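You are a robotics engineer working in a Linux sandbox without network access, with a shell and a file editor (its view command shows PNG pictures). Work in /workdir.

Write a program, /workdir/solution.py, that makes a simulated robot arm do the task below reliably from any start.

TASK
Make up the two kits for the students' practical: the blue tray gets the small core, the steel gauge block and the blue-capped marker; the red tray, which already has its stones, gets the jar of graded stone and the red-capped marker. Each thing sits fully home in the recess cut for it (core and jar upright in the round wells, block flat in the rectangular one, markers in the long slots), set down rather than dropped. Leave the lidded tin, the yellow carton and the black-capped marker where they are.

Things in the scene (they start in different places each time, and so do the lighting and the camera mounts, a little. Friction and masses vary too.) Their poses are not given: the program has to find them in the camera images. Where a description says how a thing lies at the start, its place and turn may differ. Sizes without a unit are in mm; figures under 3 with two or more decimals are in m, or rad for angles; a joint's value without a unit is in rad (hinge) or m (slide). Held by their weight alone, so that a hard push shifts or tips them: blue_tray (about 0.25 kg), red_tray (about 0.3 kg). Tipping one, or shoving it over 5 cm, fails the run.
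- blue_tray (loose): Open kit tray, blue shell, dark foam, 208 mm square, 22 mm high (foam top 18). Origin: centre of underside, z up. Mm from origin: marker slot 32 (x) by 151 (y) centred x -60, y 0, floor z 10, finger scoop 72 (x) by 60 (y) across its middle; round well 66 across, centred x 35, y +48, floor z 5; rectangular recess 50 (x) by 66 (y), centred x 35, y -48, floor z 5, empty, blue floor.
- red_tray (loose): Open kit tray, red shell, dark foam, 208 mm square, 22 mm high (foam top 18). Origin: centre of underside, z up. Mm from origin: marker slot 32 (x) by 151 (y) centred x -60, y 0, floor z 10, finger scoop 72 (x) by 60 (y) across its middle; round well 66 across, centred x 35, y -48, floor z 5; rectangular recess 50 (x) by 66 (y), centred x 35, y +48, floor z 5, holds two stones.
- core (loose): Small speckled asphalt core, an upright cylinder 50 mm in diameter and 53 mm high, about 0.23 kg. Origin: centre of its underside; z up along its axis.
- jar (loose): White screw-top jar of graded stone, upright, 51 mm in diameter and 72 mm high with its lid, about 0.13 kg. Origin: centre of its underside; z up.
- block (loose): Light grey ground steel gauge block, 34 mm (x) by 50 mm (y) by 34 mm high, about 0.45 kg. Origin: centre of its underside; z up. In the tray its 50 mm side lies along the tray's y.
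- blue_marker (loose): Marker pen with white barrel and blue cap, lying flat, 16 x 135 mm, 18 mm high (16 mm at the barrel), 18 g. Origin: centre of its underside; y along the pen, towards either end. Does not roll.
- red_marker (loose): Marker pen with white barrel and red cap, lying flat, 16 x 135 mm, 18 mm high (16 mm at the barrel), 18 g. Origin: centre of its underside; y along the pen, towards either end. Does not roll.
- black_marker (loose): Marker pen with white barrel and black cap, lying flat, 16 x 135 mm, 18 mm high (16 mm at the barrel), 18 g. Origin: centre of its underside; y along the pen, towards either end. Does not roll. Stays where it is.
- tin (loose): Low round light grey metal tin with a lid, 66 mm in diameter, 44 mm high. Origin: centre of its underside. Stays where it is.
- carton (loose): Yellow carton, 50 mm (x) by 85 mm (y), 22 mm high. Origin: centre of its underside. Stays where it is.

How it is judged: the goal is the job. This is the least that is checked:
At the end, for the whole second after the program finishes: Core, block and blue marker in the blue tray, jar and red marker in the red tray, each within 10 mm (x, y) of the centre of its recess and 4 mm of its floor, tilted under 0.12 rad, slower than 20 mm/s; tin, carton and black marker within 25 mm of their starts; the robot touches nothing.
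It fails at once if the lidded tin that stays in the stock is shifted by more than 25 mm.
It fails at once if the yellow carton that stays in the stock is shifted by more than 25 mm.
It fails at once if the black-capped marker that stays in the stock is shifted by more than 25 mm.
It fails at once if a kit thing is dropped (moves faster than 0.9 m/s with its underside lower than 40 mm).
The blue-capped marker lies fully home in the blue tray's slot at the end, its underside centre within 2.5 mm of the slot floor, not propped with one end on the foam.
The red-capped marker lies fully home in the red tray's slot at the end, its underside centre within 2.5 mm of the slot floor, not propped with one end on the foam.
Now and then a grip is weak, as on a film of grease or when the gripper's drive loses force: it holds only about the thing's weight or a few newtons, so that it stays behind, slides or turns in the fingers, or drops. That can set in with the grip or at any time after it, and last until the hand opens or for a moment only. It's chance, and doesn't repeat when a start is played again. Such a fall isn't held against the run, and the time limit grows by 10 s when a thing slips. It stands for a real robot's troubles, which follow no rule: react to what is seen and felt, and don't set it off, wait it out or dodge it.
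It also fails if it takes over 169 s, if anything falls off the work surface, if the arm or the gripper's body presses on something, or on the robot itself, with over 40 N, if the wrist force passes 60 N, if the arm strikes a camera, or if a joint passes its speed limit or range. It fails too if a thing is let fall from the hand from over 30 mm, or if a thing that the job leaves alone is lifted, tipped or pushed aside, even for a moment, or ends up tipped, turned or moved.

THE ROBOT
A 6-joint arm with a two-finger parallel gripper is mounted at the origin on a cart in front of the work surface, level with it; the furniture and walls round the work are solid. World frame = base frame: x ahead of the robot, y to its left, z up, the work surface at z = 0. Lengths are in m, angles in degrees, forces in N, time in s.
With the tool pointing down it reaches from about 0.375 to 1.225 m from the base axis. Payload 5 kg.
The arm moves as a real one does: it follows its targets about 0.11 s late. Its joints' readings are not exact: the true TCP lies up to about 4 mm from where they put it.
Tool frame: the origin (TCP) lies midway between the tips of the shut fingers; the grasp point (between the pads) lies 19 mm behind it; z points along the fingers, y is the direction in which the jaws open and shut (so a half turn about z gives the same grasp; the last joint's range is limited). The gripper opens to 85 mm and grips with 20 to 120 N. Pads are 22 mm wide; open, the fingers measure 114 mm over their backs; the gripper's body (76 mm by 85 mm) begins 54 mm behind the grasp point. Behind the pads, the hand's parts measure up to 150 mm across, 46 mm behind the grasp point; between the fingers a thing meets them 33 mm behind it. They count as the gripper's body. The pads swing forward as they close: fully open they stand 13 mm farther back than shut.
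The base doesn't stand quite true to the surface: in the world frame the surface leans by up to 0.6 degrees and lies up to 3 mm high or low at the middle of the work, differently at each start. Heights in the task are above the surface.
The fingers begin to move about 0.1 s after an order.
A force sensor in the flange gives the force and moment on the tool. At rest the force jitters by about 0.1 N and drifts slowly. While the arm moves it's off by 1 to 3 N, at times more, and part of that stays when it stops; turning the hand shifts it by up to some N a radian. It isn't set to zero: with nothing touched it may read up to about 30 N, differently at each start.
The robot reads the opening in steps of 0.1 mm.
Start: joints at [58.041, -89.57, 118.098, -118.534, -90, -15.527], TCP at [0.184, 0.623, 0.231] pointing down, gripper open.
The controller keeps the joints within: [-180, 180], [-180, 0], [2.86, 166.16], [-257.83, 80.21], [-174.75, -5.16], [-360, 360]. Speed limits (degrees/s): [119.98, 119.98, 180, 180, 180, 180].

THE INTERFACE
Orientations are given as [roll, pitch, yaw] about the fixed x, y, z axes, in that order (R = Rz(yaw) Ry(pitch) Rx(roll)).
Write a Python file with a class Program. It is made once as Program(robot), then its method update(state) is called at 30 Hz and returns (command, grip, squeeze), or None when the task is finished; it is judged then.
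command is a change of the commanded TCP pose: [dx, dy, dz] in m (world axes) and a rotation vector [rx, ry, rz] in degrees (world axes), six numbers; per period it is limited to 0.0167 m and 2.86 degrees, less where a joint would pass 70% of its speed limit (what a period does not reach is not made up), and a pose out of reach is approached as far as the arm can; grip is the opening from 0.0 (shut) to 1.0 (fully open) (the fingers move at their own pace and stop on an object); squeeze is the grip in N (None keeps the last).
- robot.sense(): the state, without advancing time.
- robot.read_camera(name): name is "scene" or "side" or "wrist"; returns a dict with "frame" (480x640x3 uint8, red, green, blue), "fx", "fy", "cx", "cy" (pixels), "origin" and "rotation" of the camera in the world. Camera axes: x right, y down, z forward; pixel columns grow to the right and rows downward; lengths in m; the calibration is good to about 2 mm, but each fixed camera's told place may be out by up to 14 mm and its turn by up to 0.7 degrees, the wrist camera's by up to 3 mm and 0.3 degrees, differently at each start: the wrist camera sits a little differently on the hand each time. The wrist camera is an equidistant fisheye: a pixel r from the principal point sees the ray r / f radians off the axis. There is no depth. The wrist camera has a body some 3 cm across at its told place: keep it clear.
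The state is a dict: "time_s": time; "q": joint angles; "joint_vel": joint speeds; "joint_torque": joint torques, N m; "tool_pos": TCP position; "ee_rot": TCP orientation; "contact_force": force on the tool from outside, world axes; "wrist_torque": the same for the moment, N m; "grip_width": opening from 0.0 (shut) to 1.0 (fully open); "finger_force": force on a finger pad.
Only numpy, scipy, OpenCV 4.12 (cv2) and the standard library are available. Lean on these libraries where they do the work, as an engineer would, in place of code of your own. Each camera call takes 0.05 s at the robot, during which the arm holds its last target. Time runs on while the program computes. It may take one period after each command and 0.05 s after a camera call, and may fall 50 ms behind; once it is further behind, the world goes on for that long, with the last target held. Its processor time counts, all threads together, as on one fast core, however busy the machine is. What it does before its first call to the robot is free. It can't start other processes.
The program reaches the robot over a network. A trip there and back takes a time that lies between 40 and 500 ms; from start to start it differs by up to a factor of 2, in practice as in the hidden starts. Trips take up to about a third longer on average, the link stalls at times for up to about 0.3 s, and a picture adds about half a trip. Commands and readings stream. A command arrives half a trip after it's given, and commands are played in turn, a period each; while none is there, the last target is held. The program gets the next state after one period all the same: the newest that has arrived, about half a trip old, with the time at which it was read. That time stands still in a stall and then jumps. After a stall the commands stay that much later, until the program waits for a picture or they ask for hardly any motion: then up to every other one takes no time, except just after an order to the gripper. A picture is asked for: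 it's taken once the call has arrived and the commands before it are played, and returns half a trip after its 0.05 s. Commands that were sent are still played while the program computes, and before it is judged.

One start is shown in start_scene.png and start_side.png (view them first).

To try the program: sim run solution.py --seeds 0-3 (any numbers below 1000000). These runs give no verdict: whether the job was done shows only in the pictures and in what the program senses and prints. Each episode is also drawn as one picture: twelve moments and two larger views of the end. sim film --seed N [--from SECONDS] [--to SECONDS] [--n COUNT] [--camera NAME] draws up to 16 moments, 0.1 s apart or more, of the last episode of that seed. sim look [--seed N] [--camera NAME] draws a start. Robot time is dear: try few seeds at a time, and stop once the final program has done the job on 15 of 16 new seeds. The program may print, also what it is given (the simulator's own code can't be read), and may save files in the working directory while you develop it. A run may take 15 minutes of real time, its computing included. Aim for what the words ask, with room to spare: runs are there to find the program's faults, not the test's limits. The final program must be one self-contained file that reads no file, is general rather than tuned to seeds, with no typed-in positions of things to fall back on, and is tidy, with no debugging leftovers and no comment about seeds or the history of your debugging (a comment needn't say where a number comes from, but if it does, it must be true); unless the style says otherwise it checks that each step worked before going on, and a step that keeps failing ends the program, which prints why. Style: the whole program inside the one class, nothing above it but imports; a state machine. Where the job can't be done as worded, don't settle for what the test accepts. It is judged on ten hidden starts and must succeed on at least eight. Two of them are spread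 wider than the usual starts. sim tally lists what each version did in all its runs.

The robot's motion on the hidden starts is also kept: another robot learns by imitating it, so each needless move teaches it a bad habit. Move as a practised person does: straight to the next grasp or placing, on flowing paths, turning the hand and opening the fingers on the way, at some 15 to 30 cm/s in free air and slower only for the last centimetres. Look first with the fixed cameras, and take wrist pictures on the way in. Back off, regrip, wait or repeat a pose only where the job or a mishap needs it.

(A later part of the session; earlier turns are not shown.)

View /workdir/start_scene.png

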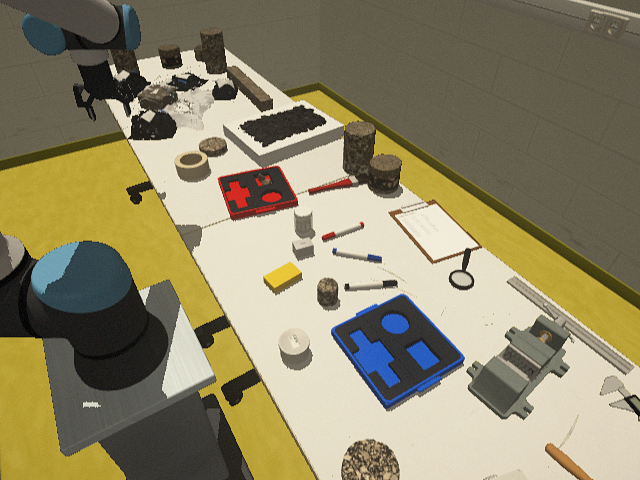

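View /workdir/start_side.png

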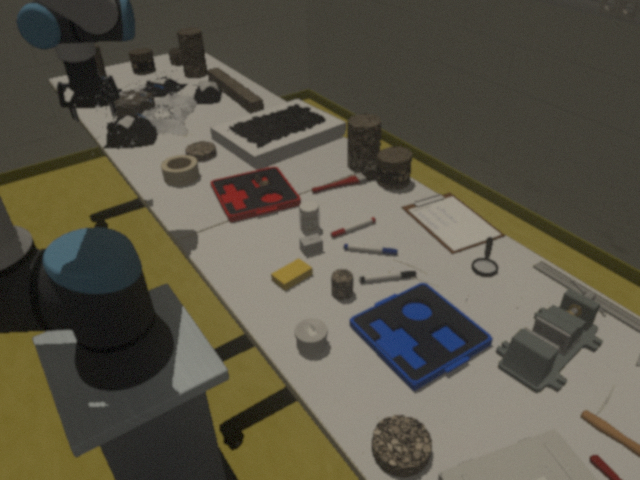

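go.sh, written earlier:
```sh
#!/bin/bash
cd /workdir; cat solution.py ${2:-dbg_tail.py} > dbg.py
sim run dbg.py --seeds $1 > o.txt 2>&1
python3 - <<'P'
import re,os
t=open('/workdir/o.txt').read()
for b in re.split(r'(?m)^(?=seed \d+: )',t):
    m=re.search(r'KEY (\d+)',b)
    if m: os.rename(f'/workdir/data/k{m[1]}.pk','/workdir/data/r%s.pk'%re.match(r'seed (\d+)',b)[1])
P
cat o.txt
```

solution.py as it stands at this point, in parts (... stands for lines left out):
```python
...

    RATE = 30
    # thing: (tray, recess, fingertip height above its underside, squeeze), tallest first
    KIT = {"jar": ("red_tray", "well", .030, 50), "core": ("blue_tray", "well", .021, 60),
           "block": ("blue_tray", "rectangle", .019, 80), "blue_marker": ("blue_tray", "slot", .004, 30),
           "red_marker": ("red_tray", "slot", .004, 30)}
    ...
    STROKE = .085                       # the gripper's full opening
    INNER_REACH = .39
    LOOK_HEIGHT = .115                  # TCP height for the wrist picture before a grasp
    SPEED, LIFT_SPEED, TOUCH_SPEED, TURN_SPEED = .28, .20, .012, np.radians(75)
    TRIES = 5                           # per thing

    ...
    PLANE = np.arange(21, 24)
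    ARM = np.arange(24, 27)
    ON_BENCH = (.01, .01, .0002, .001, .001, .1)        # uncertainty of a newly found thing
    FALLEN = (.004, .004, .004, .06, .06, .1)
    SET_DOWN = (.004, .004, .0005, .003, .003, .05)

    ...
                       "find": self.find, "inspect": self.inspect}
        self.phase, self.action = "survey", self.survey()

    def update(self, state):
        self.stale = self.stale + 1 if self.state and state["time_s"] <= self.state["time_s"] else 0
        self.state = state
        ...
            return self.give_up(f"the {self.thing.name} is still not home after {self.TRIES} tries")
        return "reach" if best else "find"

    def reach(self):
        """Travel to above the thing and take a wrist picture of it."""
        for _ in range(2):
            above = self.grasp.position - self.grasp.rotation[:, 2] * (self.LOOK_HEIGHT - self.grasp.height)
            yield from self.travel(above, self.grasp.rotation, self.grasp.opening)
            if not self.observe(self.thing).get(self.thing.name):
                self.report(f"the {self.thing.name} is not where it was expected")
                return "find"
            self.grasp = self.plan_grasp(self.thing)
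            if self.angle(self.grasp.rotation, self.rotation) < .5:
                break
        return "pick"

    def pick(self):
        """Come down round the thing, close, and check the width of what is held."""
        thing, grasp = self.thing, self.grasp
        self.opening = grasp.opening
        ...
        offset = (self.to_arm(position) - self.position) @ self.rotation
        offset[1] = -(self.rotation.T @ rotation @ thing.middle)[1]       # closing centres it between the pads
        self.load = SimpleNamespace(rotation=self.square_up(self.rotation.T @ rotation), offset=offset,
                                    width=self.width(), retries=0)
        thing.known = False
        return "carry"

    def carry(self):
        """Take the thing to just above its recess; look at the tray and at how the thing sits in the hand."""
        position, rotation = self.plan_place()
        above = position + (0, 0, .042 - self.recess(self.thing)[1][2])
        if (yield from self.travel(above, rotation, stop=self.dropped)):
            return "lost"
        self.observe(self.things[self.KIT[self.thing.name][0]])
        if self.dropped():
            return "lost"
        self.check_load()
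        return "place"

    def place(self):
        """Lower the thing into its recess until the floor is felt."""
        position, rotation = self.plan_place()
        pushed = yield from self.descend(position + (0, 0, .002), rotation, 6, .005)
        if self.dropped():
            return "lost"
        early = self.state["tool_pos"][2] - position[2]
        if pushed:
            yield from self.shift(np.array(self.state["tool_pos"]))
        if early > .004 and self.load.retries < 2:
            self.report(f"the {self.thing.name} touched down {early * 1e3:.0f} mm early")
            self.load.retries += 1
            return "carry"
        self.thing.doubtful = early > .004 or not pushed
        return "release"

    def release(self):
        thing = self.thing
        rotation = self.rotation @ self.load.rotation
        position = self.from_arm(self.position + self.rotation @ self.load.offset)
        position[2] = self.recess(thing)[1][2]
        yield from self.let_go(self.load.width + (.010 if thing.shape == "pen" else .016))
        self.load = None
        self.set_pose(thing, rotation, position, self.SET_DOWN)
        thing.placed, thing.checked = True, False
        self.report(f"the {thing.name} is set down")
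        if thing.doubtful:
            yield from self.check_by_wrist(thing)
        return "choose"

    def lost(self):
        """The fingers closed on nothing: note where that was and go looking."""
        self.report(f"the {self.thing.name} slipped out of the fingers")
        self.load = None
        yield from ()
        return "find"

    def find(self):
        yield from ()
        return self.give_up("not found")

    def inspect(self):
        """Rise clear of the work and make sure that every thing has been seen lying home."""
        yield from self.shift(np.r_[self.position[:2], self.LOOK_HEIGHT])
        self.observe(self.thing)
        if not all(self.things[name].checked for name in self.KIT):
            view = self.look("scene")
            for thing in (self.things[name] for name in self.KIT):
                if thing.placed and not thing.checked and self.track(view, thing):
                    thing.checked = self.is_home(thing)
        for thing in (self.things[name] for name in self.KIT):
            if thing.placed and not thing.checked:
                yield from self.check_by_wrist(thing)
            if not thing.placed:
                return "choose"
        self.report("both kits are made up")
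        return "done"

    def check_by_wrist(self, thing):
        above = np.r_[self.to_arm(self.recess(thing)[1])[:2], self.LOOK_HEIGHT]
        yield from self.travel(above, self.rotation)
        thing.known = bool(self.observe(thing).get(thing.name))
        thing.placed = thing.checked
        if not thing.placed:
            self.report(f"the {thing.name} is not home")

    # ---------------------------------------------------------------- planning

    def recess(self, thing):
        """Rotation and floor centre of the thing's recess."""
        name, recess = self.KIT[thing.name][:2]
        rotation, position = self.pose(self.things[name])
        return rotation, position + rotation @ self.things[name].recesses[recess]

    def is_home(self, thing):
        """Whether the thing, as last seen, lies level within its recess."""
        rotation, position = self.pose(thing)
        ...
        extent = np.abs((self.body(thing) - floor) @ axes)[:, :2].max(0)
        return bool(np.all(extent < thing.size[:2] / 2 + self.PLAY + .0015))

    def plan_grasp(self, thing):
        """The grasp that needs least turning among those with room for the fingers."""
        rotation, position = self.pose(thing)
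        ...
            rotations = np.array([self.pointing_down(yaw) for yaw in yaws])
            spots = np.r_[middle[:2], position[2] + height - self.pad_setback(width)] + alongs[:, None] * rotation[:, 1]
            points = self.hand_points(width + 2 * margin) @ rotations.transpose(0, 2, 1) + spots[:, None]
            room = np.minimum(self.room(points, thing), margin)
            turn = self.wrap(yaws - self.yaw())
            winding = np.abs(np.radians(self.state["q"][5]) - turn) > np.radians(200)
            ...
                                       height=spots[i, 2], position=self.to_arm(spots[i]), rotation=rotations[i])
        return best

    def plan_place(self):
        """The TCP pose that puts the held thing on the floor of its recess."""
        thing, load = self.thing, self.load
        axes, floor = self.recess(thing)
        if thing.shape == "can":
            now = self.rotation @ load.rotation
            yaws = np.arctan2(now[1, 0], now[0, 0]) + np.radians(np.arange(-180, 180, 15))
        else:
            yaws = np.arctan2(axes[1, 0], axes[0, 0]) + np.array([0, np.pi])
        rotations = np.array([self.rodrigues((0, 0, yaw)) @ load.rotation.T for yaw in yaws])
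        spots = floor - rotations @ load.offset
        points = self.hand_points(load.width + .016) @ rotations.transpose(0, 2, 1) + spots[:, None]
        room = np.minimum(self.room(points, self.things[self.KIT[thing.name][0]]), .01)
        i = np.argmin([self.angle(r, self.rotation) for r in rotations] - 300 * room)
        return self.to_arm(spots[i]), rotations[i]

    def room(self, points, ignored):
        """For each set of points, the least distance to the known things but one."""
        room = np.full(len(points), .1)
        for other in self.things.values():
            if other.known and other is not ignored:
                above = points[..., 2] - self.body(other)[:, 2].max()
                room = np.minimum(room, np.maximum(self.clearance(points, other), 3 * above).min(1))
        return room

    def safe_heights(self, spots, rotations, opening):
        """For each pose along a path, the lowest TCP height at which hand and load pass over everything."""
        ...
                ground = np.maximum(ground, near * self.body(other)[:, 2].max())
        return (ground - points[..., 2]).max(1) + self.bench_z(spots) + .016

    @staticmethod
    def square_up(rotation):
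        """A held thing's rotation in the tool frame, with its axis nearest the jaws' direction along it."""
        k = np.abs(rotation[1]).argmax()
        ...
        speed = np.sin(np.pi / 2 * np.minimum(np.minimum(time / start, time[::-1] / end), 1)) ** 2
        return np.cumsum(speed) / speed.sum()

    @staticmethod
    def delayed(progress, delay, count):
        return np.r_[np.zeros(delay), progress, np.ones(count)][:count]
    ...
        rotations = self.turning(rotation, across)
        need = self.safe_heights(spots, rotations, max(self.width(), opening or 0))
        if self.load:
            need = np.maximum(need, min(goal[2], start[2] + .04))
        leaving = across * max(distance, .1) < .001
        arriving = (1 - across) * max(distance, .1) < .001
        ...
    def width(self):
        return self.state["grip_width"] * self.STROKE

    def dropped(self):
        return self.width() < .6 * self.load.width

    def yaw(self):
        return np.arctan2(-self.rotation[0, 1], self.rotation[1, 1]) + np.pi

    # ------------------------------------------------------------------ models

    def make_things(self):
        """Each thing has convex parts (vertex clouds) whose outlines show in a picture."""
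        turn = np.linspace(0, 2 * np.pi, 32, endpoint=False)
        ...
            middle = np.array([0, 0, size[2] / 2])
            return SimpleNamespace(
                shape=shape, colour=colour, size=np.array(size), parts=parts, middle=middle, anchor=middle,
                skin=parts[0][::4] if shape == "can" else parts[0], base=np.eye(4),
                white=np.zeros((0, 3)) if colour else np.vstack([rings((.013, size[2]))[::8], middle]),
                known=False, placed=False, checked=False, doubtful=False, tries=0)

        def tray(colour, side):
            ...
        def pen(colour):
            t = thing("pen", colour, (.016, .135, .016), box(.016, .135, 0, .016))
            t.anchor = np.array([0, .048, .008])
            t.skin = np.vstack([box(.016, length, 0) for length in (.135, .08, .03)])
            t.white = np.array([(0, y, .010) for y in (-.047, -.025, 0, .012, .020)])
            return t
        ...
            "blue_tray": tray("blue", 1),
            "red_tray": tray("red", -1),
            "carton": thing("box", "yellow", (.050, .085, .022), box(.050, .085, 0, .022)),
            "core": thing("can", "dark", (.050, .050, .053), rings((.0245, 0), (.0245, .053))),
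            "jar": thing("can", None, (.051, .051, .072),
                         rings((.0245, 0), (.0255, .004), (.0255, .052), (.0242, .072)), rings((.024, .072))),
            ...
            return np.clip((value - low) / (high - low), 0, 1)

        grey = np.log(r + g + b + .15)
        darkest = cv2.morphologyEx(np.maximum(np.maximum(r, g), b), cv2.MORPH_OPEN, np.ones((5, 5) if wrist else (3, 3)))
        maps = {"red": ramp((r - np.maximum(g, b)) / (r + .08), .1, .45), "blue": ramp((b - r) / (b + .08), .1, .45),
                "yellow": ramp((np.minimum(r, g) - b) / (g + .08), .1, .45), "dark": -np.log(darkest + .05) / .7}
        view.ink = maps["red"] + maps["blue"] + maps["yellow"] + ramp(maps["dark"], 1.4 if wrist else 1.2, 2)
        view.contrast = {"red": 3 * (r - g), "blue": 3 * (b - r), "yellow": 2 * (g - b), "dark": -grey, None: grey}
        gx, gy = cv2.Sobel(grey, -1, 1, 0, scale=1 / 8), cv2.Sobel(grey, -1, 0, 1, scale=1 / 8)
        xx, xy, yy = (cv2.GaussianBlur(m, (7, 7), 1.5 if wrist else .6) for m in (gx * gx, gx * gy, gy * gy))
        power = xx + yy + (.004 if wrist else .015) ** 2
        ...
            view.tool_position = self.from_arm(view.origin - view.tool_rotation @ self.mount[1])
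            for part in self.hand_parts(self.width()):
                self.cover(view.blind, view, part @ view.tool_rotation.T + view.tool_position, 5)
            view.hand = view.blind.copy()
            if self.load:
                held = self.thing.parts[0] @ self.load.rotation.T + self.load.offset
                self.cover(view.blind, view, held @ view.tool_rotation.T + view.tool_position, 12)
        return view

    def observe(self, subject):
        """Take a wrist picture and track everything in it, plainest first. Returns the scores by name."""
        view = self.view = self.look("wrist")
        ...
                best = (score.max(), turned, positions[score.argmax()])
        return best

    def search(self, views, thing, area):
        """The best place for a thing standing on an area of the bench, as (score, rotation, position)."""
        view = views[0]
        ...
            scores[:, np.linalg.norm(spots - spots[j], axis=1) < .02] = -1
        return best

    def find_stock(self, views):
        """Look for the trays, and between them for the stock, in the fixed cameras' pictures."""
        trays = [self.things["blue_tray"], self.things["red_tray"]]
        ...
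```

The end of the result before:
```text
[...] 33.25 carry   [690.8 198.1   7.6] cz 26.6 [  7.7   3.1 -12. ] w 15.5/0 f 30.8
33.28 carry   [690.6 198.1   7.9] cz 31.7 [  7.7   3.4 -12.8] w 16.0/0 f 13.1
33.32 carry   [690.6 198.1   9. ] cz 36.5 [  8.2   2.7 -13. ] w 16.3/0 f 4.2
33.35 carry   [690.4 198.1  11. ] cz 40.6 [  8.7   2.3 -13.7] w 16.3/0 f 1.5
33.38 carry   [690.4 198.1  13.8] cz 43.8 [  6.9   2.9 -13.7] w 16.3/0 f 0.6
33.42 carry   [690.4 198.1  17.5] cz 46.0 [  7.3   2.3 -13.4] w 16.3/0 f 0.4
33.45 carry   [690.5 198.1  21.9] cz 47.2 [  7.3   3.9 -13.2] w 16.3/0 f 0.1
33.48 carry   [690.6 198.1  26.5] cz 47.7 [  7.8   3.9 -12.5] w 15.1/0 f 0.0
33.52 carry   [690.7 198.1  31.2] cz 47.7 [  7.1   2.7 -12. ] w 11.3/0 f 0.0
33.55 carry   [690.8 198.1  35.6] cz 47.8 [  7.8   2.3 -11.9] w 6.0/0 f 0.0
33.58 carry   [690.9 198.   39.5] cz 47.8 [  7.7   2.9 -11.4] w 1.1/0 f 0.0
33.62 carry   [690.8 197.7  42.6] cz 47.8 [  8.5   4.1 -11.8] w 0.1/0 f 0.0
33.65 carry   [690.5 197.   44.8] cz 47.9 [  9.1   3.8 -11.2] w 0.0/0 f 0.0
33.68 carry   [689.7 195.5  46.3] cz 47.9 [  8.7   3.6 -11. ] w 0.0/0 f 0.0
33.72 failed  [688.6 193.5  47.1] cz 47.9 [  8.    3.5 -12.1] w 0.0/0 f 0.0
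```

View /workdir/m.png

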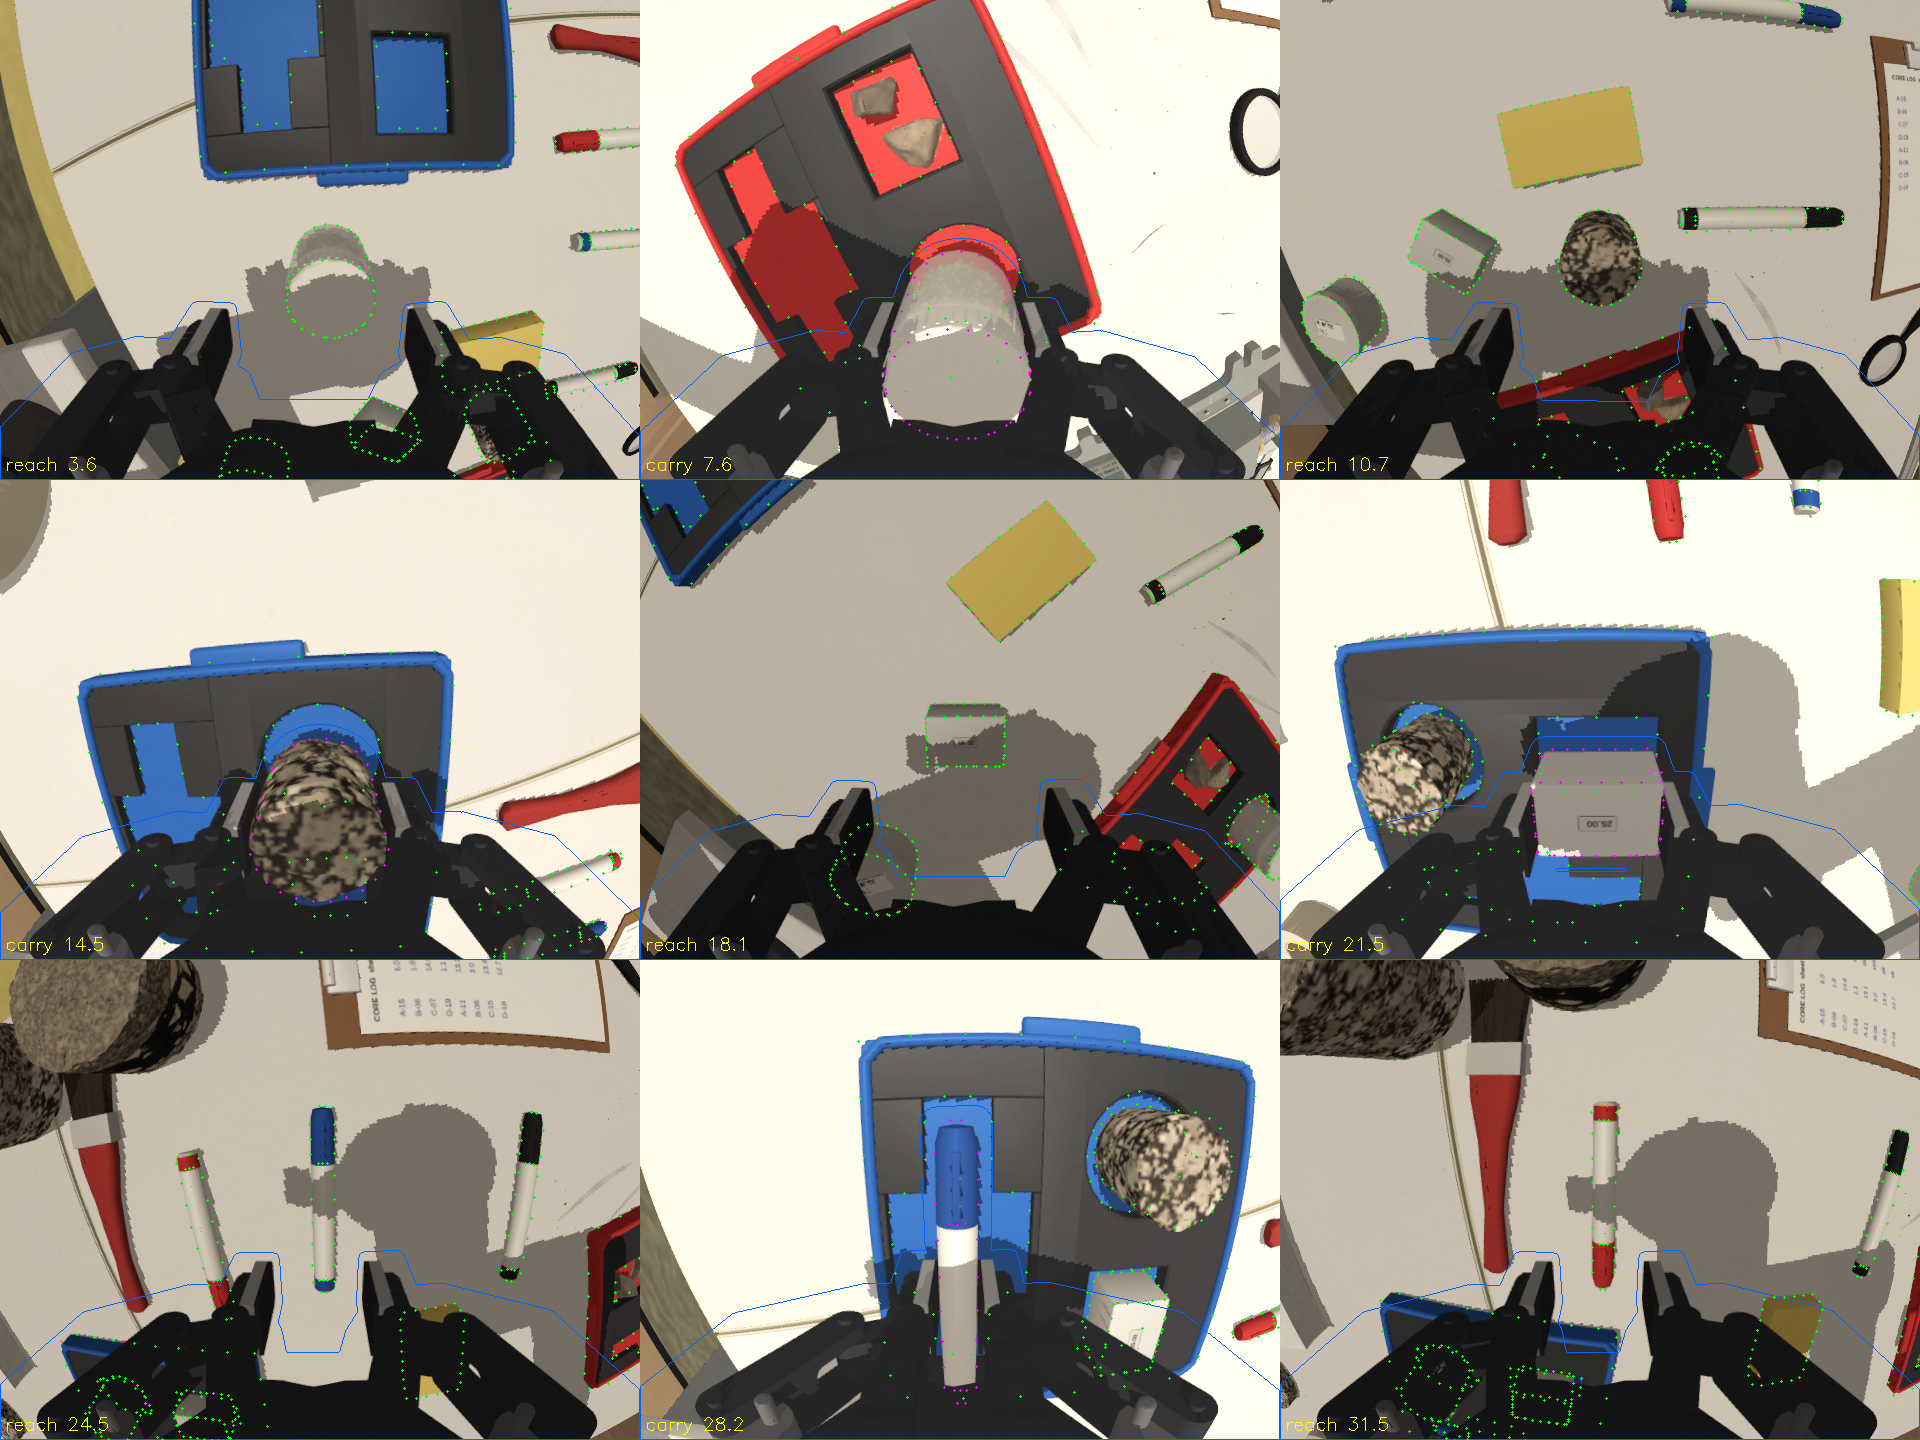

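```bash
cd /workdir; cat > ed.py <<'E'
class Ed:
    def __init__(s,f='solution.py'): s.f=f; s.s=open(f).read()
    def sub(s,a,b):
        assert s.s.count(a)==1,(s.s.count(a),a); s.s=s.s.replace(a,b)
    def span(s,a,b,new):
        assert s.s.count(a)==1,(s.s.count(a),a)
        i=s.s.index(a); j=s.s.index(b,i+1); s.s=s.s[:i]+new+s.s[j:]
    def save(s): open(s.f,'w').write(s.s)
E
python3 - <<'E'
from ed import Ed
e=Ed()
e.sub('''.030, 50), "core": ("blue_tray", "well", .021, 60),''','''.030, 40), "core": ("blue_tray", "well", .021, 50),''')
e.sub('.019, 80)','.019, 60)')
e.sub(".28, .20, .012,",".28, .20, .006,")
e.sub("    TRIES = 5 ","    SOFT_GRIP = 20                      # while setting down, so that a knock slides the thing in the fingers\n    TRIES = 5 ")
e.sub("FALLEN = (.004, .004, .004, .06, .06, .1)","FALLEN = (.003, .003, .001, .02, .02, .05)")
e.span("    def reach(self):","    def pick(",'''    def reach(self):
        """Travel to above the thing and take a wrist picture of it."""
        for _ in range(2):
            above = np.r_[self.grasp.position[:2], max(self.LOOK_HEIGHT, self.grasp.position[2] + .08)]
            yield from self.travel(above, self.grasp.level, self.grasp.opening)
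            if not self.observe(self.thing):
                self.report(f"the {self.thing.name} is not where it was expected")
                self.thing.known, self.thing.last_seen = False, self.pose(self.thing)[1]
                return "find"
            self.grasp = self.plan_grasp(self.thing)
            if self.angle(self.grasp.level, self.rotation) < .5:
                break
        return "pick"

''')
e.sub('''        thing.known = False
        return "carry"''','''        thing.known, thing.last_seen = False, position
        return "carry"''')
e.span("    def carry(self):","    # ---------------------------------------------------------------- planning",'''    def carry(self):
        """Take the thing to just above its recess; look at the tray and at how the thing sits in the hand."""
        position, rotation = self.plan_place()
        above = position + (0, 0, self.CARRY_HEIGHT - self.recess(self.thing)[1][2])
        if (yield from self.travel(above, rotation, stop=self.dropped)):
            return "lost"
        self.observe(self.tray(self.thing))
        if self.dropped():
            return "lost"
        self.check_load()
        return "place"

    def place(self):
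        """Lower the thing into its recess until the floor is felt."""
        position, rotation = self.plan_place()
        doubt = .004 if self.load.shifted else .0015
        self.squeeze = self.SOFT_GRIP
        pushed = yield from self.descend(position + (0, 0, doubt), rotation, 5, doubt + .004)
        if self.dropped():
            return "lost"
        early = self.state["tool_pos"][2] - position[2]
        if pushed:
            yield self.command(np.r_[self.position[:2], self.state["tool_pos"][2] + .0002])
        if early > .005 and self.load.retries < 1:
            self.report(f"the {self.thing.name} touched down {early * 1e3:.0f} mm early")
            self.load.retries += 1
            self.squeeze = self.KIT[self.thing.name][3]
            return "carry"
        self.thing.checked = pushed and early < .003 and not self.load.shifted
        return "release"

    def release(self):
        """Open the fingers a little. Unless the floor was felt at the right depth, look at the result."""
        thing = self.thing
        rotation = self.rotation @ self.load.rotation
        position = self.from_arm(self.position + self.rotation @ self.load.offset)
        position[2] = self.recess(thing)[1][2]
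        yield from self.let_go(self.load.width + (.010 if thing.shape == "pen" else .016))
        self.set_pose(thing, self.rodrigues((0, 0, self.heading(rotation))), position, self.SET_DOWN)
        self.load, thing.placed, thing.last_seen = None, True, position
        self.report(f"the {thing.name} is set down")
        return "choose" if thing.checked else "find"

    def lost(self):
        """The fingers closed on nothing: the thing stayed behind, or fell where the hand then was."""
        thing = self.thing
        self.report(f"the {thing.name} slipped out of the fingers")
        self.load = None
        yield from ()
        if np.linalg.norm((thing.last_seen - self.pose(thing)[1])[:2]) < .012:
            self.set_pose(thing, *self.pose(thing), self.FALLEN)
            return "choose"
        return "find"

    def find(self):
        """Look for the thing with the wrist camera, first where it was last seen, then more widely."""
        thing = self.thing
        stock = (self.pose(self.things["blue_tray"])[1] + self.pose(self.things["red_tray"])[1]) / 2
        near = stock if thing.last_seen is None else thing.last_seen
        for spot, height, turn, span in ((near, .14, 0, .09), (near, .24, 1.2, .2), (stock, .28, -1.2, .3)):
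            spot = spot * max(1, self.INNER_REACH / np.linalg.norm(spot[:2]))
            yaw = self.yaw() + turn * np.sign(self.state["q"][5])
            yield from self.travel(np.r_[spot[:2], height], self.pointing_down(yaw), self.STROKE)
            thing.known = thing.placed = thing.checked = False
            self.observe()
            if self.find_fallen(thing, spot, span):
                thing.placed = thing.checked = self.is_home(thing)
                self.report(f"the {thing.name} is {'home' if thing.placed else 'found'}")
                return "choose"
        return self.give_up(f"the {thing.name} cannot be found")

    def inspect(self):
        """Rise clear of the work; look again at any thing that a later picture has put in doubt."""
        yield from self.shift(np.r_[self.position[:2], max(self.position[2], self.LOOK_HEIGHT)])
        self.observe()
        for thing in (self.things[name] for name in self.KIT):
            if not thing.checked and thing.tries < self.TRIES:
                self.thing, thing.tries = thing, thing.tries + 1
                return "find"
            if not thing.checked:
                return self.give_up(f"the {thing.name} does not seem to stay home")
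        self.report("both kits are made up")
        return "done"

''')
e.sub("    SPEED, LIFT","    CARRY_HEIGHT = .042                 # of a carried thing's underside, unless something taller is in the way\n    SPEED, LIFT")
e.span("    def recess(self, thing):","    def is_home",'''    def tray(self, thing):
        return self.things[self.KIT[thing.name][0]]

    def recess(self, thing):
        """Rotation and floor centre of the thing's recess."""
        rotation, position = self.pose(self.tray(thing))
        return rotation, position + rotation @ self.tray(thing).recesses[self.KIT[thing.name][1]]

''')
e.span("    def plan_grasp(","    def plan_place",'''    def grips(self, thing):
        """The ways to hold a thing, in its own frame: (hand rotation, fingertip place, width, extra cost)."""
        rotation = self.pose(thing)[0]
        tips = np.array([0, 0, self.KIT[thing.name][2]])
        if rotation[2, 2] < .7:
            # Toppled: lean the hand half way, so that it leans the other way once the thing stands.
            across = np.cross((0, 0, 1), rotation[2])
            across /= np.linalg.norm(across)
            along = -np.sqrt(.5) * (np.cross(across, (0, 0, 1)) + (0, 0, 1))
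            tips = thing.middle * 1.25 + .009 * along
            width = np.ptp(thing.parts[0] @ across)
            return [(np.c_[np.cross(y, along), y, along], tips, width, 0) for y in (across, -across)]
        if thing.shape == "can":
            return [(self.pointing_down(yaw), tips, thing.size[0], 0) for yaw in np.radians(np.arange(0, 360, 10))]
        if thing.shape == "box":
            return [(self.pointing_down(k * np.pi / 2), tips, thing.size[1 - k % 2], 0) for k in range(4)]
        return [(self.pointing_down(yaw), tips + (0, along, 0), thing.size[0], 30 * abs(along))
                for yaw in (-np.pi / 2, np.pi / 2) for along in (0, -.01, .01)]

    def plan_grasp(self, thing):
        """The grasp that needs least turning among those with room for the fingers."""
        rotation, position = self.pose(thing)
        hands, tips, widths, extra = map(np.array, zip(*self.grips(thing)))
        hands = rotation @ hands
        spots = position + tips @ rotation.T + hands[:, :, 2] * self.pad_setback(widths)[:, None]
        yaws = np.arctan2(hands[:, 0, 1], -hands[:, 1, 1])
        turns = self.wrap(yaws - self.yaw())
        winding = np.abs(np.radians(self.state["q"][5]) - turns) > np.radians(200)
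        best = None
        for margin in (.011, .007, .004):
            shapes = {width: self.hand_points(width + 2 * margin) for width in set(widths)}
            points = np.array([shapes[w] for w in widths]) @ hands.transpose(0, 2, 1) + spots[:, None]
            raised = np.maximum((self.ground(points) + .003 - points[..., 2]).max(1), 0)
            points[..., 2] += raised[:, None]
            room = np.minimum(self.room(points, thing), margin)
            cost = np.abs(turns) + 4 * winding + extra + 500 * raised + 8 * (1 - room / .011) ** 2 - 100 * room
            i = cost.argmin()
            if best is None or cost[i] < best.cost:
                best = SimpleNamespace(cost=cost[i], room=room[i] - raised[i], width=widths[i],
                                       opening=widths[i] + 2 * margin, level=self.pointing_down(yaws[i]),
                                       position=self.to_arm(spots[i] + (0, 0, raised[i])), rotation=hands[i])
        return best

''')
e.sub('''            now = self.rotation @ load.rotation
            yaws = np.arctan2(now[1, 0], now[0, 0]) + np.radians(np.arange(-180, 180, 15))
        else:
            yaws = np.arctan2(axes[1, 0], axes[0, 0]) + np.array([0, np.pi])''','''            yaws = self.heading(self.rotation @ load.rotation) + np.radians(np.arange(-180, 180, 15))
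        else:
            yaws = self.heading(axes) + np.array([0, np.pi])''')
e.sub("self.room(points, self.things[self.KIT[thing.name][0]])","self.room(points, thing)")
e.sub('''the least distance to the known things but one."""
        room = np.full(len(points), .1)
        for other in self.things.values():
            if other.known and other is not ignored:
                above = points[..., 2] - self.body(other)[:, 2].max()
                room = np.minimum(room, np.maximum(self.clearance(points, other), 3 * above).min(1))
        return room
''','''the least distance to the other things, bar a tray that is worked in."""
        room = np.full(len(points), .1)
        for other in self.things.values():
            if other.known and other is not ignored:
                aside, above = self.clearance(points, other), points[..., 2] - self.body(other)[:, 2].max()
                if other.shape != "tray" or self.clearance(points.mean((0, 1)), other) > 0:
                    room = np.minimum(room, np.maximum(aside, 3 * above).min(1))
        return room

    def ground(self, points, slack=0.):
        """Height of the bench, or of a tray's rim, foam or recess floor, under each point."""
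        height = np.zeros(points.shape[:-1])
        for tray in (self.things["blue_tray"], self.things["red_tray"]):
            rotation, position = self.pose(tray)
            local = (points - position) @ rotation
            edge = tray.size[0] / 2 - np.maximum(np.abs(local[..., 0]), np.abs(local[..., 1]))
            height[edge > slack] = tray.size[2]
            height[edge > .006] = self.FOAM
            for name, half_x, half_y in (("slot", .016, .0755), ("slot", .036, .030), ("rectangle", .025, .033)):
                x, y, floor = tray.recesses[name]
                height[(np.abs(local[..., 0] - x) < half_x + slack) & (np.abs(local[..., 1] - y) < half_y + slack)] = floor
            x, y, floor = tray.recesses["well"]
            height[np.hypot(local[..., 0] - x, local[..., 1] - y) < .033 + slack] = floor
        return height
''')
e.sub("need = np.maximum(need, min(goal[2], start[2] + .04))","need = np.maximum(need, min(goal[2], start[2] + self.thing.size[2] - self.KIT[self.thing.name][2]))")
e.sub('''    def dropped(self):
        return self.width() < .6 * self.load.width

    def yaw(self):
        return np.arctan2(-self.rotation[0, 1], self.rotation[1, 1]) + np.pi
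''','''    def dropped(self):
        """Whether the fingers have closed through the thing's place; until then, keep note of where it is."""
        if self.width() > .9 * self.load.width:
            self.thing.last_seen = self.state["tool_pos"] + self.rotation @ self.load.offset
        return self.width() < .6 * self.load.width

    def yaw(self):
        return np.arctan2(self.rotation[0, 1], -self.rotation[1, 1])
''')
e.sub('''    @staticmethod
    def wrap(''','''    @staticmethod
    def heading(rotation):
        """The turn about the vertical that is nearest to a rotation."""
        return np.arctan2(rotation[1, 0] - rotation[0, 1], rotation[0, 0] + rotation[1, 1])

    @staticmethod
    def wrap(''')
e.sub("doubtful=False, tries=0","last_seen=None, tries=0")
e.sub("width=self.width(), retries=0)","width=self.width(), shifted=False, retries=0)")
e.sub('thing("can", "dark"','thing("can", "speckled"')
e.sub('''        darkest = cv2.morphologyEx(np.maximum(np.maximum(r, g), b), cv2.MORPH_OPEN, np.ones((5, 5) if wrist else (3, 3)))
''','''        window = np.ones((13, 13) if wrist else (3, 3))
        darkest, lightest = (cv2.morphologyEx(grey, how, window) for how in (cv2.MORPH_OPEN, cv2.MORPH_CLOSE))
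''')
e.sub('''"dark": -np.log(darkest + .05) / .7}
''','''"dark": (np.log(3) - darkest) / .7}
        maps["speckled"] = ramp(lightest - darkest, .1, .6) if wrist else maps["dark"]
''')
e.sub('''"dark": -grey, None: grey}''','''"dark": -grey,
                         "speckled": -grey, None: grey}''')
e.sub('''            view.hand = view.blind.copy()
''','')
e.span("    def observe(","    @staticmethod\n    def sample",'''    def observe(self, subject=None):
        """Take a wrist picture and track everything in it, plainest first. Returns the subject's score."""
        view = self.view = self.look("wrist")
        if np.linalg.norm(self.state["tool_pos"] - self.position) > .004:
            self.position = np.array(self.state["tool_pos"])        # the arm could not follow all the way
        others = [t for t in self.things.values() if t.known and t is not subject and t.colour != "dark"]
        for thing in sorted(others, key=lambda t: t.colour in (None, "speckled")):
            if self.track(view, thing) and thing.placed:
                thing.checked = self.is_home(thing)
        return subject and self.track(view, subject)

    def check_load(self):
        """See in the latest wrist picture whether the held thing has slid or turned between the pads."""
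        view, thing, load = self.view, self.thing, self.load
        mask = np.zeros_like(view.blind)
        self.cover(mask, view, self.hand_parts(load.width)[-1] @ view.tool_rotation.T + view.tool_position, 0)
        sideways, down = (.03, .006) if thing.shape == "pen" else (.012, .036)
        slides = np.stack(np.meshgrid(np.arange(-sideways, sideways + .001, .002), 0,
                                      np.arange(-.004, down, .002)), -1).reshape(-1, 3)
        pivot = np.array([0, 0, -.012])
        best = None
        for pitch in np.radians(np.arange(-48, 49, 4)):
            turn = self.rodrigues((0, pitch, 0))
            offsets = pivot + turn @ (load.offset - pivot) + slides
            scores = self.match(view, thing, view.tool_rotation @ turn @ load.rotation,
                                offsets @ view.tool_rotation.T + view.tool_position, mask)[0]
            moved = np.linalg.norm(slides, axis=1) / .004 + abs(pitch) / .1
            scores -= .12 * np.clip(moved - .75, 0, 1) + .005 * moved
            i = scores.argmax()
            if best is None or scores[i] > best[0]:
                best = scores[i], moved[i], turn @ load.rotation, offsets[i]
        self.fit = best
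        if best[0] > .3 and best[1] > 1:
            self.report(f"the {thing.name} has shifted in the fingers")
            load.rotation, load.offset, load.shifted = best[2], best[3], True

''')
e.span("    def search(","    def find_stock",'''    def candidates(self, view, thing, mask, area, lying, count):
        """The best few coarse (score, rotation, position) for a thing lying in some way on an area."""
        step = .008 if thing.shape == "tray" else .004
        rest = -(thing.parts[0] @ lying[2]).min()
        spots = np.stack(np.meshgrid(np.arange(*area[:2], step), np.arange(*area[2:], step),
                                     rest + lying[2] @ thing.anchor), -1)[:, :, 0]
        if view.name == "wrist":
            spots[..., 2] += np.minimum(self.ground(spots), self.FOAM)
        pixels = self.project(view, spots)
        if thing.colour:
            likely = self.sample(view.maps[thing.colour], pixels) > .8
        else:
            likely = self.sample(view.ink, pixels) < .5
            if view.name != "wrist":
                likely &= self.sample(cv2.dilate(view.maps[None], np.ones((7, 7))), pixels) > .6
        if thing.shape == "tray":
            likely = cv2.erode(likely.astype(np.uint8), np.ones((3, 3))) > 0
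        spots = spots[likely & (self.sample(mask, pixels, 1) == 0)]
        for other in self.obstacles(view, thing):
            spots = spots[self.clearance(spots, other) > min(thing.size[0] / 2 - .008, .02)]
        if not len(spots):
            return []
        span = np.pi if thing.shape == "box" else 1e-3 if thing.shape == "can" and lying[2, 2] > .9 else 2 * np.pi
        pitch = {"pen": np.pi / 30, "tray": np.pi / 24}.get(thing.shape, np.pi / 10)
        rotations = [self.rodrigues((0, 0, yaw)) @ lying for yaw in np.arange(0, span, pitch)]
        scores = np.array([self.match(view, thing, r, spots - r @ thing.anchor, mask)[0] for r in rotations])
        found = []
        while len(found) < count and scores.max() > (found[0][0] - .2 if found else .1):
            i, j = np.unravel_index(scores.argmax(), scores.shape)
            found.append((scores[i, j], rotations[i], spots[j] - rotations[i] @ thing.anchor))
            scores[:, np.linalg.norm(spots - spots[j], axis=1) < .02] = -1
        return found

    def obstacles(self, view, thing):
        """The things whose place a sought thing cannot share. A fallen one may lie on the low ones."""
        return [other for other in self.things.values() if other.known and other is not thing
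                and (view.name != "wrist" or other.size[2] > .03)]

    def search(self, views, thing, area):
        """The best (score, rotation, position) for a thing standing on an area of the bench."""
        masks = [self.hidden(view, thing) for view in views]
        step, swing = {"tray": (.008, .09), "pen": (.004, .07)}.get(thing.shape, (.004, .22))
        best = (-1., None, None)
        for _, rotation, position in self.candidates(views[0], thing, masks[0], area, np.eye(3),
                                                     1 if thing.shape == "tray" else 4):
            found = self.polish(views, masks, thing, rotation, position, step, swing, step / 2.5)
            skin = thing.skin @ found[1].T + found[2]
            if found[0] > best[0] and all(self.clearance(skin, o).min() > -.008 for o in self.obstacles(views[0], thing)):
                best = found
        return best

    def settle(self, view, mask, thing, rotation, position):
        """Improve a guess at a fallen thing's pose, tilts included, keeping it resting on what is under it."""
        def attempt(turned, middle, step):
            line = np.arange(-3, 4) * step
            positions = middle - turned @ thing.middle + np.stack(np.meshgrid(line, line, 0), -1).reshape(-1, 3)
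            for _ in range(2):      # slide along the line of sight until it rests
                skin = thing.skin @ turned.T + positions[:, None]
                lift = (self.ground(skin, .002) - skin[..., 2]).max(1)
                sight = view.origin - positions - turned @ thing.middle
                positions += sight * (lift / sight[:, 2])[:, None]
            scores = self.match(view, thing, turned, positions, mask)[0]
            tilt = np.sqrt(max(0, 1 - np.abs(turned[2]).max() ** 2))
            return scores.max() - .03 * (tilt > .01) - .1 * tilt, turned, positions[scores.argmax()]

        best = attempt(rotation, position + rotation @ thing.middle, .002)
        for angle, step in ((.24, .002), (.12, .002), (.12, .0015), (.06, .001), (.03, .001), (.015, .0007)):
            for axis in (0, 2) if thing.shape == "pen" else (0, 1, 2):
                _, rotation, position = best
                for sign in (-1, 1):
                    turned = rotation @ self.rodrigues(np.eye(3)[axis] * sign * angle)
                    best = max(best, attempt(turned, position + rotation @ thing.middle, step), key=lambda b: b[0])
        return best

    def find_fallen(self, thing, near, span):
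        """Search the latest wrist picture round a place for a thing that may lie anyhow. True if found."""
        view = self.view
        mask = view.blind.copy()
        for other in self.obstacles(view, thing):
            self.cover(mask, view, self.body(other), 2)
        axes, floor = self.recess(thing)
        guesses = [self.polish([view], [mask], thing, axes @ self.rodrigues((0, 0, yaw)), floor, .008, .15, .002)
                   for yaw in ((0, np.pi) if thing.shape == "pen" else (0,))]
        best = max((self.settle(view, mask, thing, *guess[1:]) for guess in guesses), key=lambda b: b[0])
        ways = [np.eye(3)] + ([] if thing.shape == "pen" else [self.rodrigues((np.pi / 2, 0, 0))])
        tile = span / 1.5
        corners = (np.arange(3) - 1.5) * tile
        for lying in ways:
            if best[0] > .7:
                break
            guesses = []
            for x, y in itertools.product(near[0] + corners, near[1] + corners):
                guesses += self.candidates(view, thing, mask, (x, x + tile, y, y + tile), lying, 2)
            for guess in sorted(guesses, key=lambda g: -g[0])[:3]:
                best = max(best, self.settle(view, mask, thing, *guess[1:]), key=lambda b: b[0])
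        self.fit = best
        if best[0] > .45:
            self.set_pose(thing, *best[1:], self.FALLEN)
            self.track(view, thing)
        return thing.known

''')
e.sub('''skin=parts[0][::4] if shape == "can" else parts[0]''','''skin=parts[0][::2] if shape == "can" else parts[0]''')
e.sub("for length in (.135, .08, .03)])","for length in np.arange(.135, 0, -.024)])")
e.save()
e=Ed('dbg_tail.py')
e.span("    def observe(","    def update",'''    def track(s, v, t):
        p0=s.pose(t)[1]; r=Base.track(s,v,t)
        if r is not None: s.seen.append('%s:%.2f/%.1f'%(t.name[:6],r,np.linalg.norm(s.pose(t)[1]-p0)*1e3))
        return r
    seen=[]
    def observe(s, subject=None):
        s.seen=[]
        r=Base.observe(s, subject)
        s.report('  see '+' '.join(s.seen))
        s.shots[-1]['after']=s.snap()
        return r
    def check_load(s):
        o=s.load.offset.copy(); Base.check_load(s)
        s.report('  load %.2f moved %.1f'%s.fit[:2]+' %s'%np.round((s.fit[3]-o)*1e3,1)); s.shots[-1]['after']=s.snap()
    def find_fallen(s,t,*a):
        t0=time.process_time(); r=Base.find_fallen(s,t,*a)
        s.report('  fallen %.2f up %s at %s cpu %.2f'%(s.fit[0],np.round(s.fit[1][:,2],2),np.round(s.fit[2]*1e3),time.process_time()-t0)); s.shots[-1]['after']=s.snap()
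        return r
    def place(s):
        z=s.plan_place()[0][2]; r=yield from Base.place(s)
        s.report('  early %.1f'%((s.state['tool_pos'][2]-z)*1e3)); return r
''')
e.save()
E
time ./go.sh 0-3
```

```text
seed 0: ran (61.21 s, 1.39 s of it while the program computed)
  peaks (forces smoothed over 0.04 s; joint_speed as a share of its limit): {'wrist_N': 34.98, 'joint_speed': 0.5}
  printed:
       3.6 s    see red_ma:0.96/6.8 jar:0.63/3.1
       7.6 s    see red_tr:0.96/0.6
       7.6 s    load 0.65 moved 1.0 [0. 0. 4.]
       8.5 s    early 0.7
       8.8 s  the jar is set down
      10.6 s    see carton:0.89/1.4 tin:0.94/0.7 block:0.85/0.7 core:0.88/0.8
      12.9 s  the core slipped out of the fingers
      13.8 s    see carton:0.90/0.1 tin:0.93/0.1 block:0.89/0.0 core:0.85/1.2
      17.5 s    see blue_t:0.91/1.9
      17.5 s    load 0.54 moved 0.5 [2. 0. 0.]
      18.3 s    early 2.9
      18.6 s  the core is set down
      19.6 s    see blue_t:0.87/0.2
      19.6 s    fallen 0.68 up [-0.1  -0.12  0.99] at [550. 375.   9.] cpu 0.23
      19.6 s  the core is found
      20.5 s    see blue_t:1.00/0.1 core:0.72/0.1
      22.8 s    see blue_t:0.93/0.1
      22.8 s  the core has shifted in the fingers
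      22.8 s    load 0.42 moved 5.3 [-14.1   0.   11.7]
      24.9 s    early -4.0
      25.2 s  the core is set down
      26.2 s    see blue_t:0.85/0.0 red_ma:0.95/1.0
      26.2 s    fallen 0.75 up [-0.23  0.06  0.97] at [554. 371.  11.] cpu 0.04
      26.2 s  the core is found
      26.9 s    see blue_t:0.97/0.0 core:0.68/0.2
      29.3 s    see blue_t:0.93/0.0
      29.3 s  the core has shifted in the fingers
      29.3 s    load 0.50 moved 5.3 [-14.1   0.    6.9]
      30.2 s    early 3.3
      30.5 s  the core is set down
      31.6 s    see blue_t:0.81/0.0 red_ma:1.01/0.1
      31.6 s    fallen 0.68 up [ 0.1  -0.21  0.97] at [544. 376.  11.] cpu 0.20
      31.6 s  the core is found
      32.4 s    see blue_t:0.98/0.1 core:0.76/0.3
      34.9 s    see blue_t:0.93/0.0
      34.9 s    load 0.40 moved 0.7 [-2.  0. -2.]
      35.9 s    early -0.0
      36.2 s  the core is set down
      38.4 s    see red_tr:0.83/1.1 carton:0.90/0.1 block:0.81/0.0
      41.7 s    see core:0.51/5.2 blue_t:1.05/1.1
      41.7 s    load 0.92 moved 0.7 [-2.  0.  2.]
      42.7 s    early 0.3
      43.0 s  the block is set down
      44.6 s    see red_tr:0.82/0.4 red_ma:0.99/0.7 blue_m:0.96/1.0
      48.3 s    see core:0.66/0.7 blue_t:1.01/0.1
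      48.3 s  the blue_marker has shifted in the fingers
      48.3 s    load 0.49 moved 3.5 [ 6.4  0.  -2.6]
      48.9 s  the blue_marker touched down 15 mm early
      48.9 s    early 12.5
      49.5 s    see core:0.67/0.2 blue_t:0.95/0.1
      49.5 s    load 0.55 moved 0.7 [-2.  0. -2.]
      50.1 s    early 6.0
      50.4 s  the blue_marker is set down
      51.4 s    see blue_t:0.95/0.0 red_ma:0.88/0.1 core:0.56/0.0
      51.4 s    fallen 0.72 up [0. 0. 1.] at [442. 337.  10.] cpu 0.05
      51.4 s  the blue_marker is home
      53.2 s    see red_ma:0.95/0.1
      57.2 s    see jar:0.79/2.0 red_tr:0.90/0.4
      57.2 s    load 0.87 moved 0.5 [-2.  0. -0.]
      58.4 s    early -0.7
      58.6 s  the red_marker is set down
      59.7 s    see red_tr:0.94/0.2 red_ma:0.78/0.6 jar:0.92/0.1
      59.7 s  both kits are made up
        jar [-0.8  0.8 -0.2] True
        core [-4.3 -1.8 -0.2] True
        block [ 0.6  0.3 -0. ] True
        blue_marker [ 1.8 -3.  -0.2] True
        red_marker [ 0.5  0.6 -0. ] True
       wrist [-0.8 -1.   2.1  2.2 -1.1  7.6 -0. ] plane [ 2.1 -0.4  5.8]
    KEY 80882
seed 1: ran (40.45 s, 0.74 s of it while the program computed)
  peaks (forces smoothed over 0.04 s; joint_speed as a share of its limit): {'wrist_N': 26.23, 'joint_speed': 0.48}
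  printed:
       4.6 s    see carton:0.83/6.7 red_ma:0.92/1.1 core:0.66/0.5 block:0.90/1.1 jar:0.84/1.1
       8.2 s    see red_tr:0.90/1.9
       8.2 s    load 0.59 moved 0.5 [0. 0. 2.]
       9.6 s    early -2.1
       9.9 s  the jar is set down
      11.8 s    see blue_m:0.88/0.5 red_ma:0.88/0.2 tin:0.89/0.5 block:0.89/0.1 core:0.65/0.0
      15.0 s    see blue_t:0.94/0.9
      15.0 s    load 0.49 moved 0.0 [0. 0. 0.]
      16.0 s    early 0.3
      16.3 s  the core is set down
      17.9 s    see blue_t:0.91/1.6 red_tr:0.97/0.9 blue_m:0.96/0.5 red_ma:0.94/0.4 core:0.47/3.2 tin:0.90/0.3 block:0.82/0.3
      21.4 s    see red_ma:1.04/0.7 core:0.60/1.4 blue_t:1.02/0.5
      21.4 s    load 0.89 moved 0.5 [0. 0. 2.]
      22.4 s    early 0.2
      22.7 s  the block is set down
      25.2 s    see red_tr:1.00/1.7 carton:0.54/0.5 jar:0.90/2.9 tin:0.84/0.4 blue_m:0.88/0.1
      29.3 s    see block:0.94/0.1 blue_t:1.06/0.7
      29.3 s    load 0.88 moved 0.5 [-2.  0. -0.]
      30.4 s    early -0.5
      30.7 s  the blue_marker is set down
      32.6 s    see tin:0.99/0.0 block:0.86/0.4 red_ma:0.96/0.1
      36.6 s    see red_tr:0.80/0.1
      36.6 s    load 0.84 moved 0.5 [-2.  0. -0.]
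      37.6 s    early -0.3
      37.9 s  the red_marker is set down
      39.0 s    see red_tr:0.85/0.1 red_ma:0.77/1.3
      39.0 s  both kits are made up
        jar [-1.8 -0.4 -0. ] True
        core [ 4.  -1.1 -0.1] True
        block [1.  1.5 0.2] True
        blue_marker [ 0.1 -0.   0. ] True
        red_marker [-0.3 -1.3 -0.1] True
       wrist [ 2.4 -0.2  1.   2.8 -2.9  7.8 -0.4] plane [-0.2 -5.4  0.4]
    KEY 107175
seed 2: ran (44.28 s, 0.83 s of it while the program computed)
  peaks (forces smoothed over 0.04 s; joint_speed as a share of its limit): {'wrist_N': 31.52, 'joint_speed': 0.41}
  printed:
       4.1 s    see carton:0.66/11.9 blue_m:0.96/5.8 core:0.88/1.3 tin:0.95/1.4 block:0.87/0.8 jar:0.87/1.7
       7.7 s    see red_tr:0.97/5.0
       7.7 s  the jar has shifted in the fingers
       7.7 s    load 0.51 moved 6.3 [13.3  0.  17.6]
       9.7 s    early -3.8
       9.9 s  the jar is set down
      10.9 s    see red_tr:0.85/0.4
      10.9 s    fallen 0.92 up [-0.  0.  1.] at [466. 341.   5.] cpu 0.05
      10.9 s  the jar is home
      12.6 s    see carton:0.92/1.2 blue_m:0.99/0.5 red_ma:0.99/2.6 tin:0.97/0.1 core:0.88/0.4
      15.6 s    see block:0.94/0.5 blue_t:0.92/0.3
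      15.6 s    load 0.37 moved 0.5 [ 0.  0. -2.]
      16.6 s    early 0.0
      16.9 s  the core is set down
      18.5 s    see carton:0.92/0.4 blue_m:0.99/0.7 block:0.86/0.1
      21.9 s    see core:0.47/2.2 blue_t:0.95/3.9
      21.9 s    load 0.83 moved 1.0 [-4.  0.  0.]
      22.9 s    early 0.2
      23.2 s  the block is set down
      25.3 s    see core:0.49/0.1 blue_m:1.00/0.1
      27.5 s  the blue_marker slipped out of the fingers
      28.3 s    see blue_t:0.89/0.2 core:0.41/0.0 blue_m:1.00/1.1
      32.0 s    see block:0.97/2.5 blue_t:0.91/0.6
      32.0 s    load 0.54 moved 0.0 [ 0.  0. -0.]
      33.3 s    early -1.6
      33.5 s  the blue_marker is set down
      35.8 s    see tin:0.94/0.2 red_ma:1.00/0.3
      39.3 s    see jar:0.83/0.1 red_tr:0.92/0.4
      39.3 s  the red_marker has shifted in the fingers
      39.3 s    load 0.49 moved 4.6 [10.4  0.  -4.6]
      40.0 s  the red_marker touched down 14 mm early
      40.0 s    early 11.8
      40.5 s    see jar:0.79/0.2 red_tr:0.89/0.1
      40.5 s    load 0.54 moved 0.7 [-2.  0. -2.]
      41.1 s    early 6.8
      41.3 s  the red_marker is set down
      42.4 s    see red_tr:0.90/0.1 jar:0.87/0.1
      42.4 s    fallen 0.70 up [-0.  0.  1.] at [373. 399.  10.] cpu 0.08
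      42.4 s  the red_marker is home
      42.8 s    see red_tr:0.92/0.1 red_ma:0.70/0.2 jar:0.88/0.1
      42.8 s  both kits are made up
        jar [-1.3 -0.2  0.4] True
        core [-2.9  3.2 -0. ] True
        block [-2.2  1.  -0. ] True
        blue_marker [ 0.1  0.1 -0. ] True
        red_marker [-1.6  7.  -0.7] True
       wrist [-0.5 -1.3  0.6  1.8 -1.9  1.8 -0.9] plane [-1.2  2.8  8.3]
    KEY 72060
seed 3: ran (43.48 s, 1.11 s of it while the program computed)
  peaks (forces smoothed over 0.04 s; joint_speed as a share of its limit): {'wrist_N': 19.59, 'joint_speed': 0.58}
  printed:
       4.0 s    see red_tr:0.96/2.8 blue_m:1.02/1.6 jar:0.66/1.0
       6.8 s    see red_tr:1.01/0.7
       6.8 s    load 0.63 moved 0.5 [ 2.  0. -0.]
       7.8 s    early 0.7
       8.1 s  the jar is set down
      10.4 s    see carton:0.82/1.1 red_ma:0.99/1.2 tin:0.89/0.2 core:0.78/0.6
      12.6 s  the core slipped out of the fingers
      13.5 s    see carton:0.82/0.2 red_ma:0.99/0.1 tin:0.90/0.1 core:0.78/1.2
      16.2 s    see blue_t:0.88/0.5
      16.2 s    load 0.43 moved 0.5 [ 0.  0. -2.]
      17.2 s    early -0.0
      17.5 s  the core is set down
      19.7 s    see red_tr:0.95/1.0 carton:0.88/0.5 blue_m:0.98/0.4 block:0.94/1.4
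      23.7 s    see core:0.56/5.2 blue_t:1.01/0.5
      23.7 s    load 0.89 moved 0.0 [0. 0. 0.]
      24.5 s    early 0.8
      24.8 s  the block is set down
      27.1 s    see red_tr:0.91/0.1 jar:0.84/1.2 tin:0.91/0.4 blue_m:0.93/0.2
      30.9 s    see core:0.00/0.0 blue_t:0.98/0.6
      30.9 s  the blue_marker has shifted in the fingers
      30.9 s    load 0.53 moved 4.2 [ 8.4  0.  -4.6]
      31.6 s  the blue_marker touched down 16 mm early
      31.6 s    early 13.9
      32.0 s    see core:0.56/1.1 blue_t:0.93/0.3
      32.0 s    load 0.58 moved 0.7 [ 0.8  0.  -0.6]
      32.6 s    early 7.8
      32.8 s  the blue_marker is set down
      33.9 s    see blue_t:0.92/0.2 core:0.00/0.0
      33.9 s    fallen 0.71 up [-0. -0.  1.] at [ 439. -335.   10.] cpu 0.05
      33.9 s  the blue_marker is home
      35.8 s    see blue_t:1.09/0.4 red_tr:1.02/0.2 core:0.40/0.1 tin:0.82/0.4 red_ma:0.95/0.2
      39.6 s    see jar:0.66/0.7 red_tr:0.91/0.3
      39.6 s    load 0.91 moved 0.5 [-2.  0.  0.]
      40.7 s    early -0.9
      41.0 s  the red_marker is set down
      42.0 s    see red_tr:0.92/0.2 red_ma:0.77/1.1 jar:0.81/0.2
      42.0 s  both kits are made up
        jar [-1.5 -0.5 -0.2] True
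        core [ 3.8  2.6 -0.5] True
        block [ 0.2  0.7 -0.1] True
        blue_marker [-0.9 -6.  -0.3] True
        red_marker [0.3 0.9 0. ] True
       wrist [ 0.7  1.   1.4  2.9 -2.5  7.8  0.8] plane [-1.4  6.9  3.3]
    KEY 77468
seed 0 drawn, picture: /workdir/pics/film_22_0.png
seed 1 drawn, picture: /workdir/pics/film_22_1.png
seed 2 drawn, picture: /workdir/pics/film_22_2.png
seed 3 drawn, picture: /workdir/pics/film_22_3.png
4 run

real	1m35.225s
user	0m0.068s
sys	0m0.020s
```

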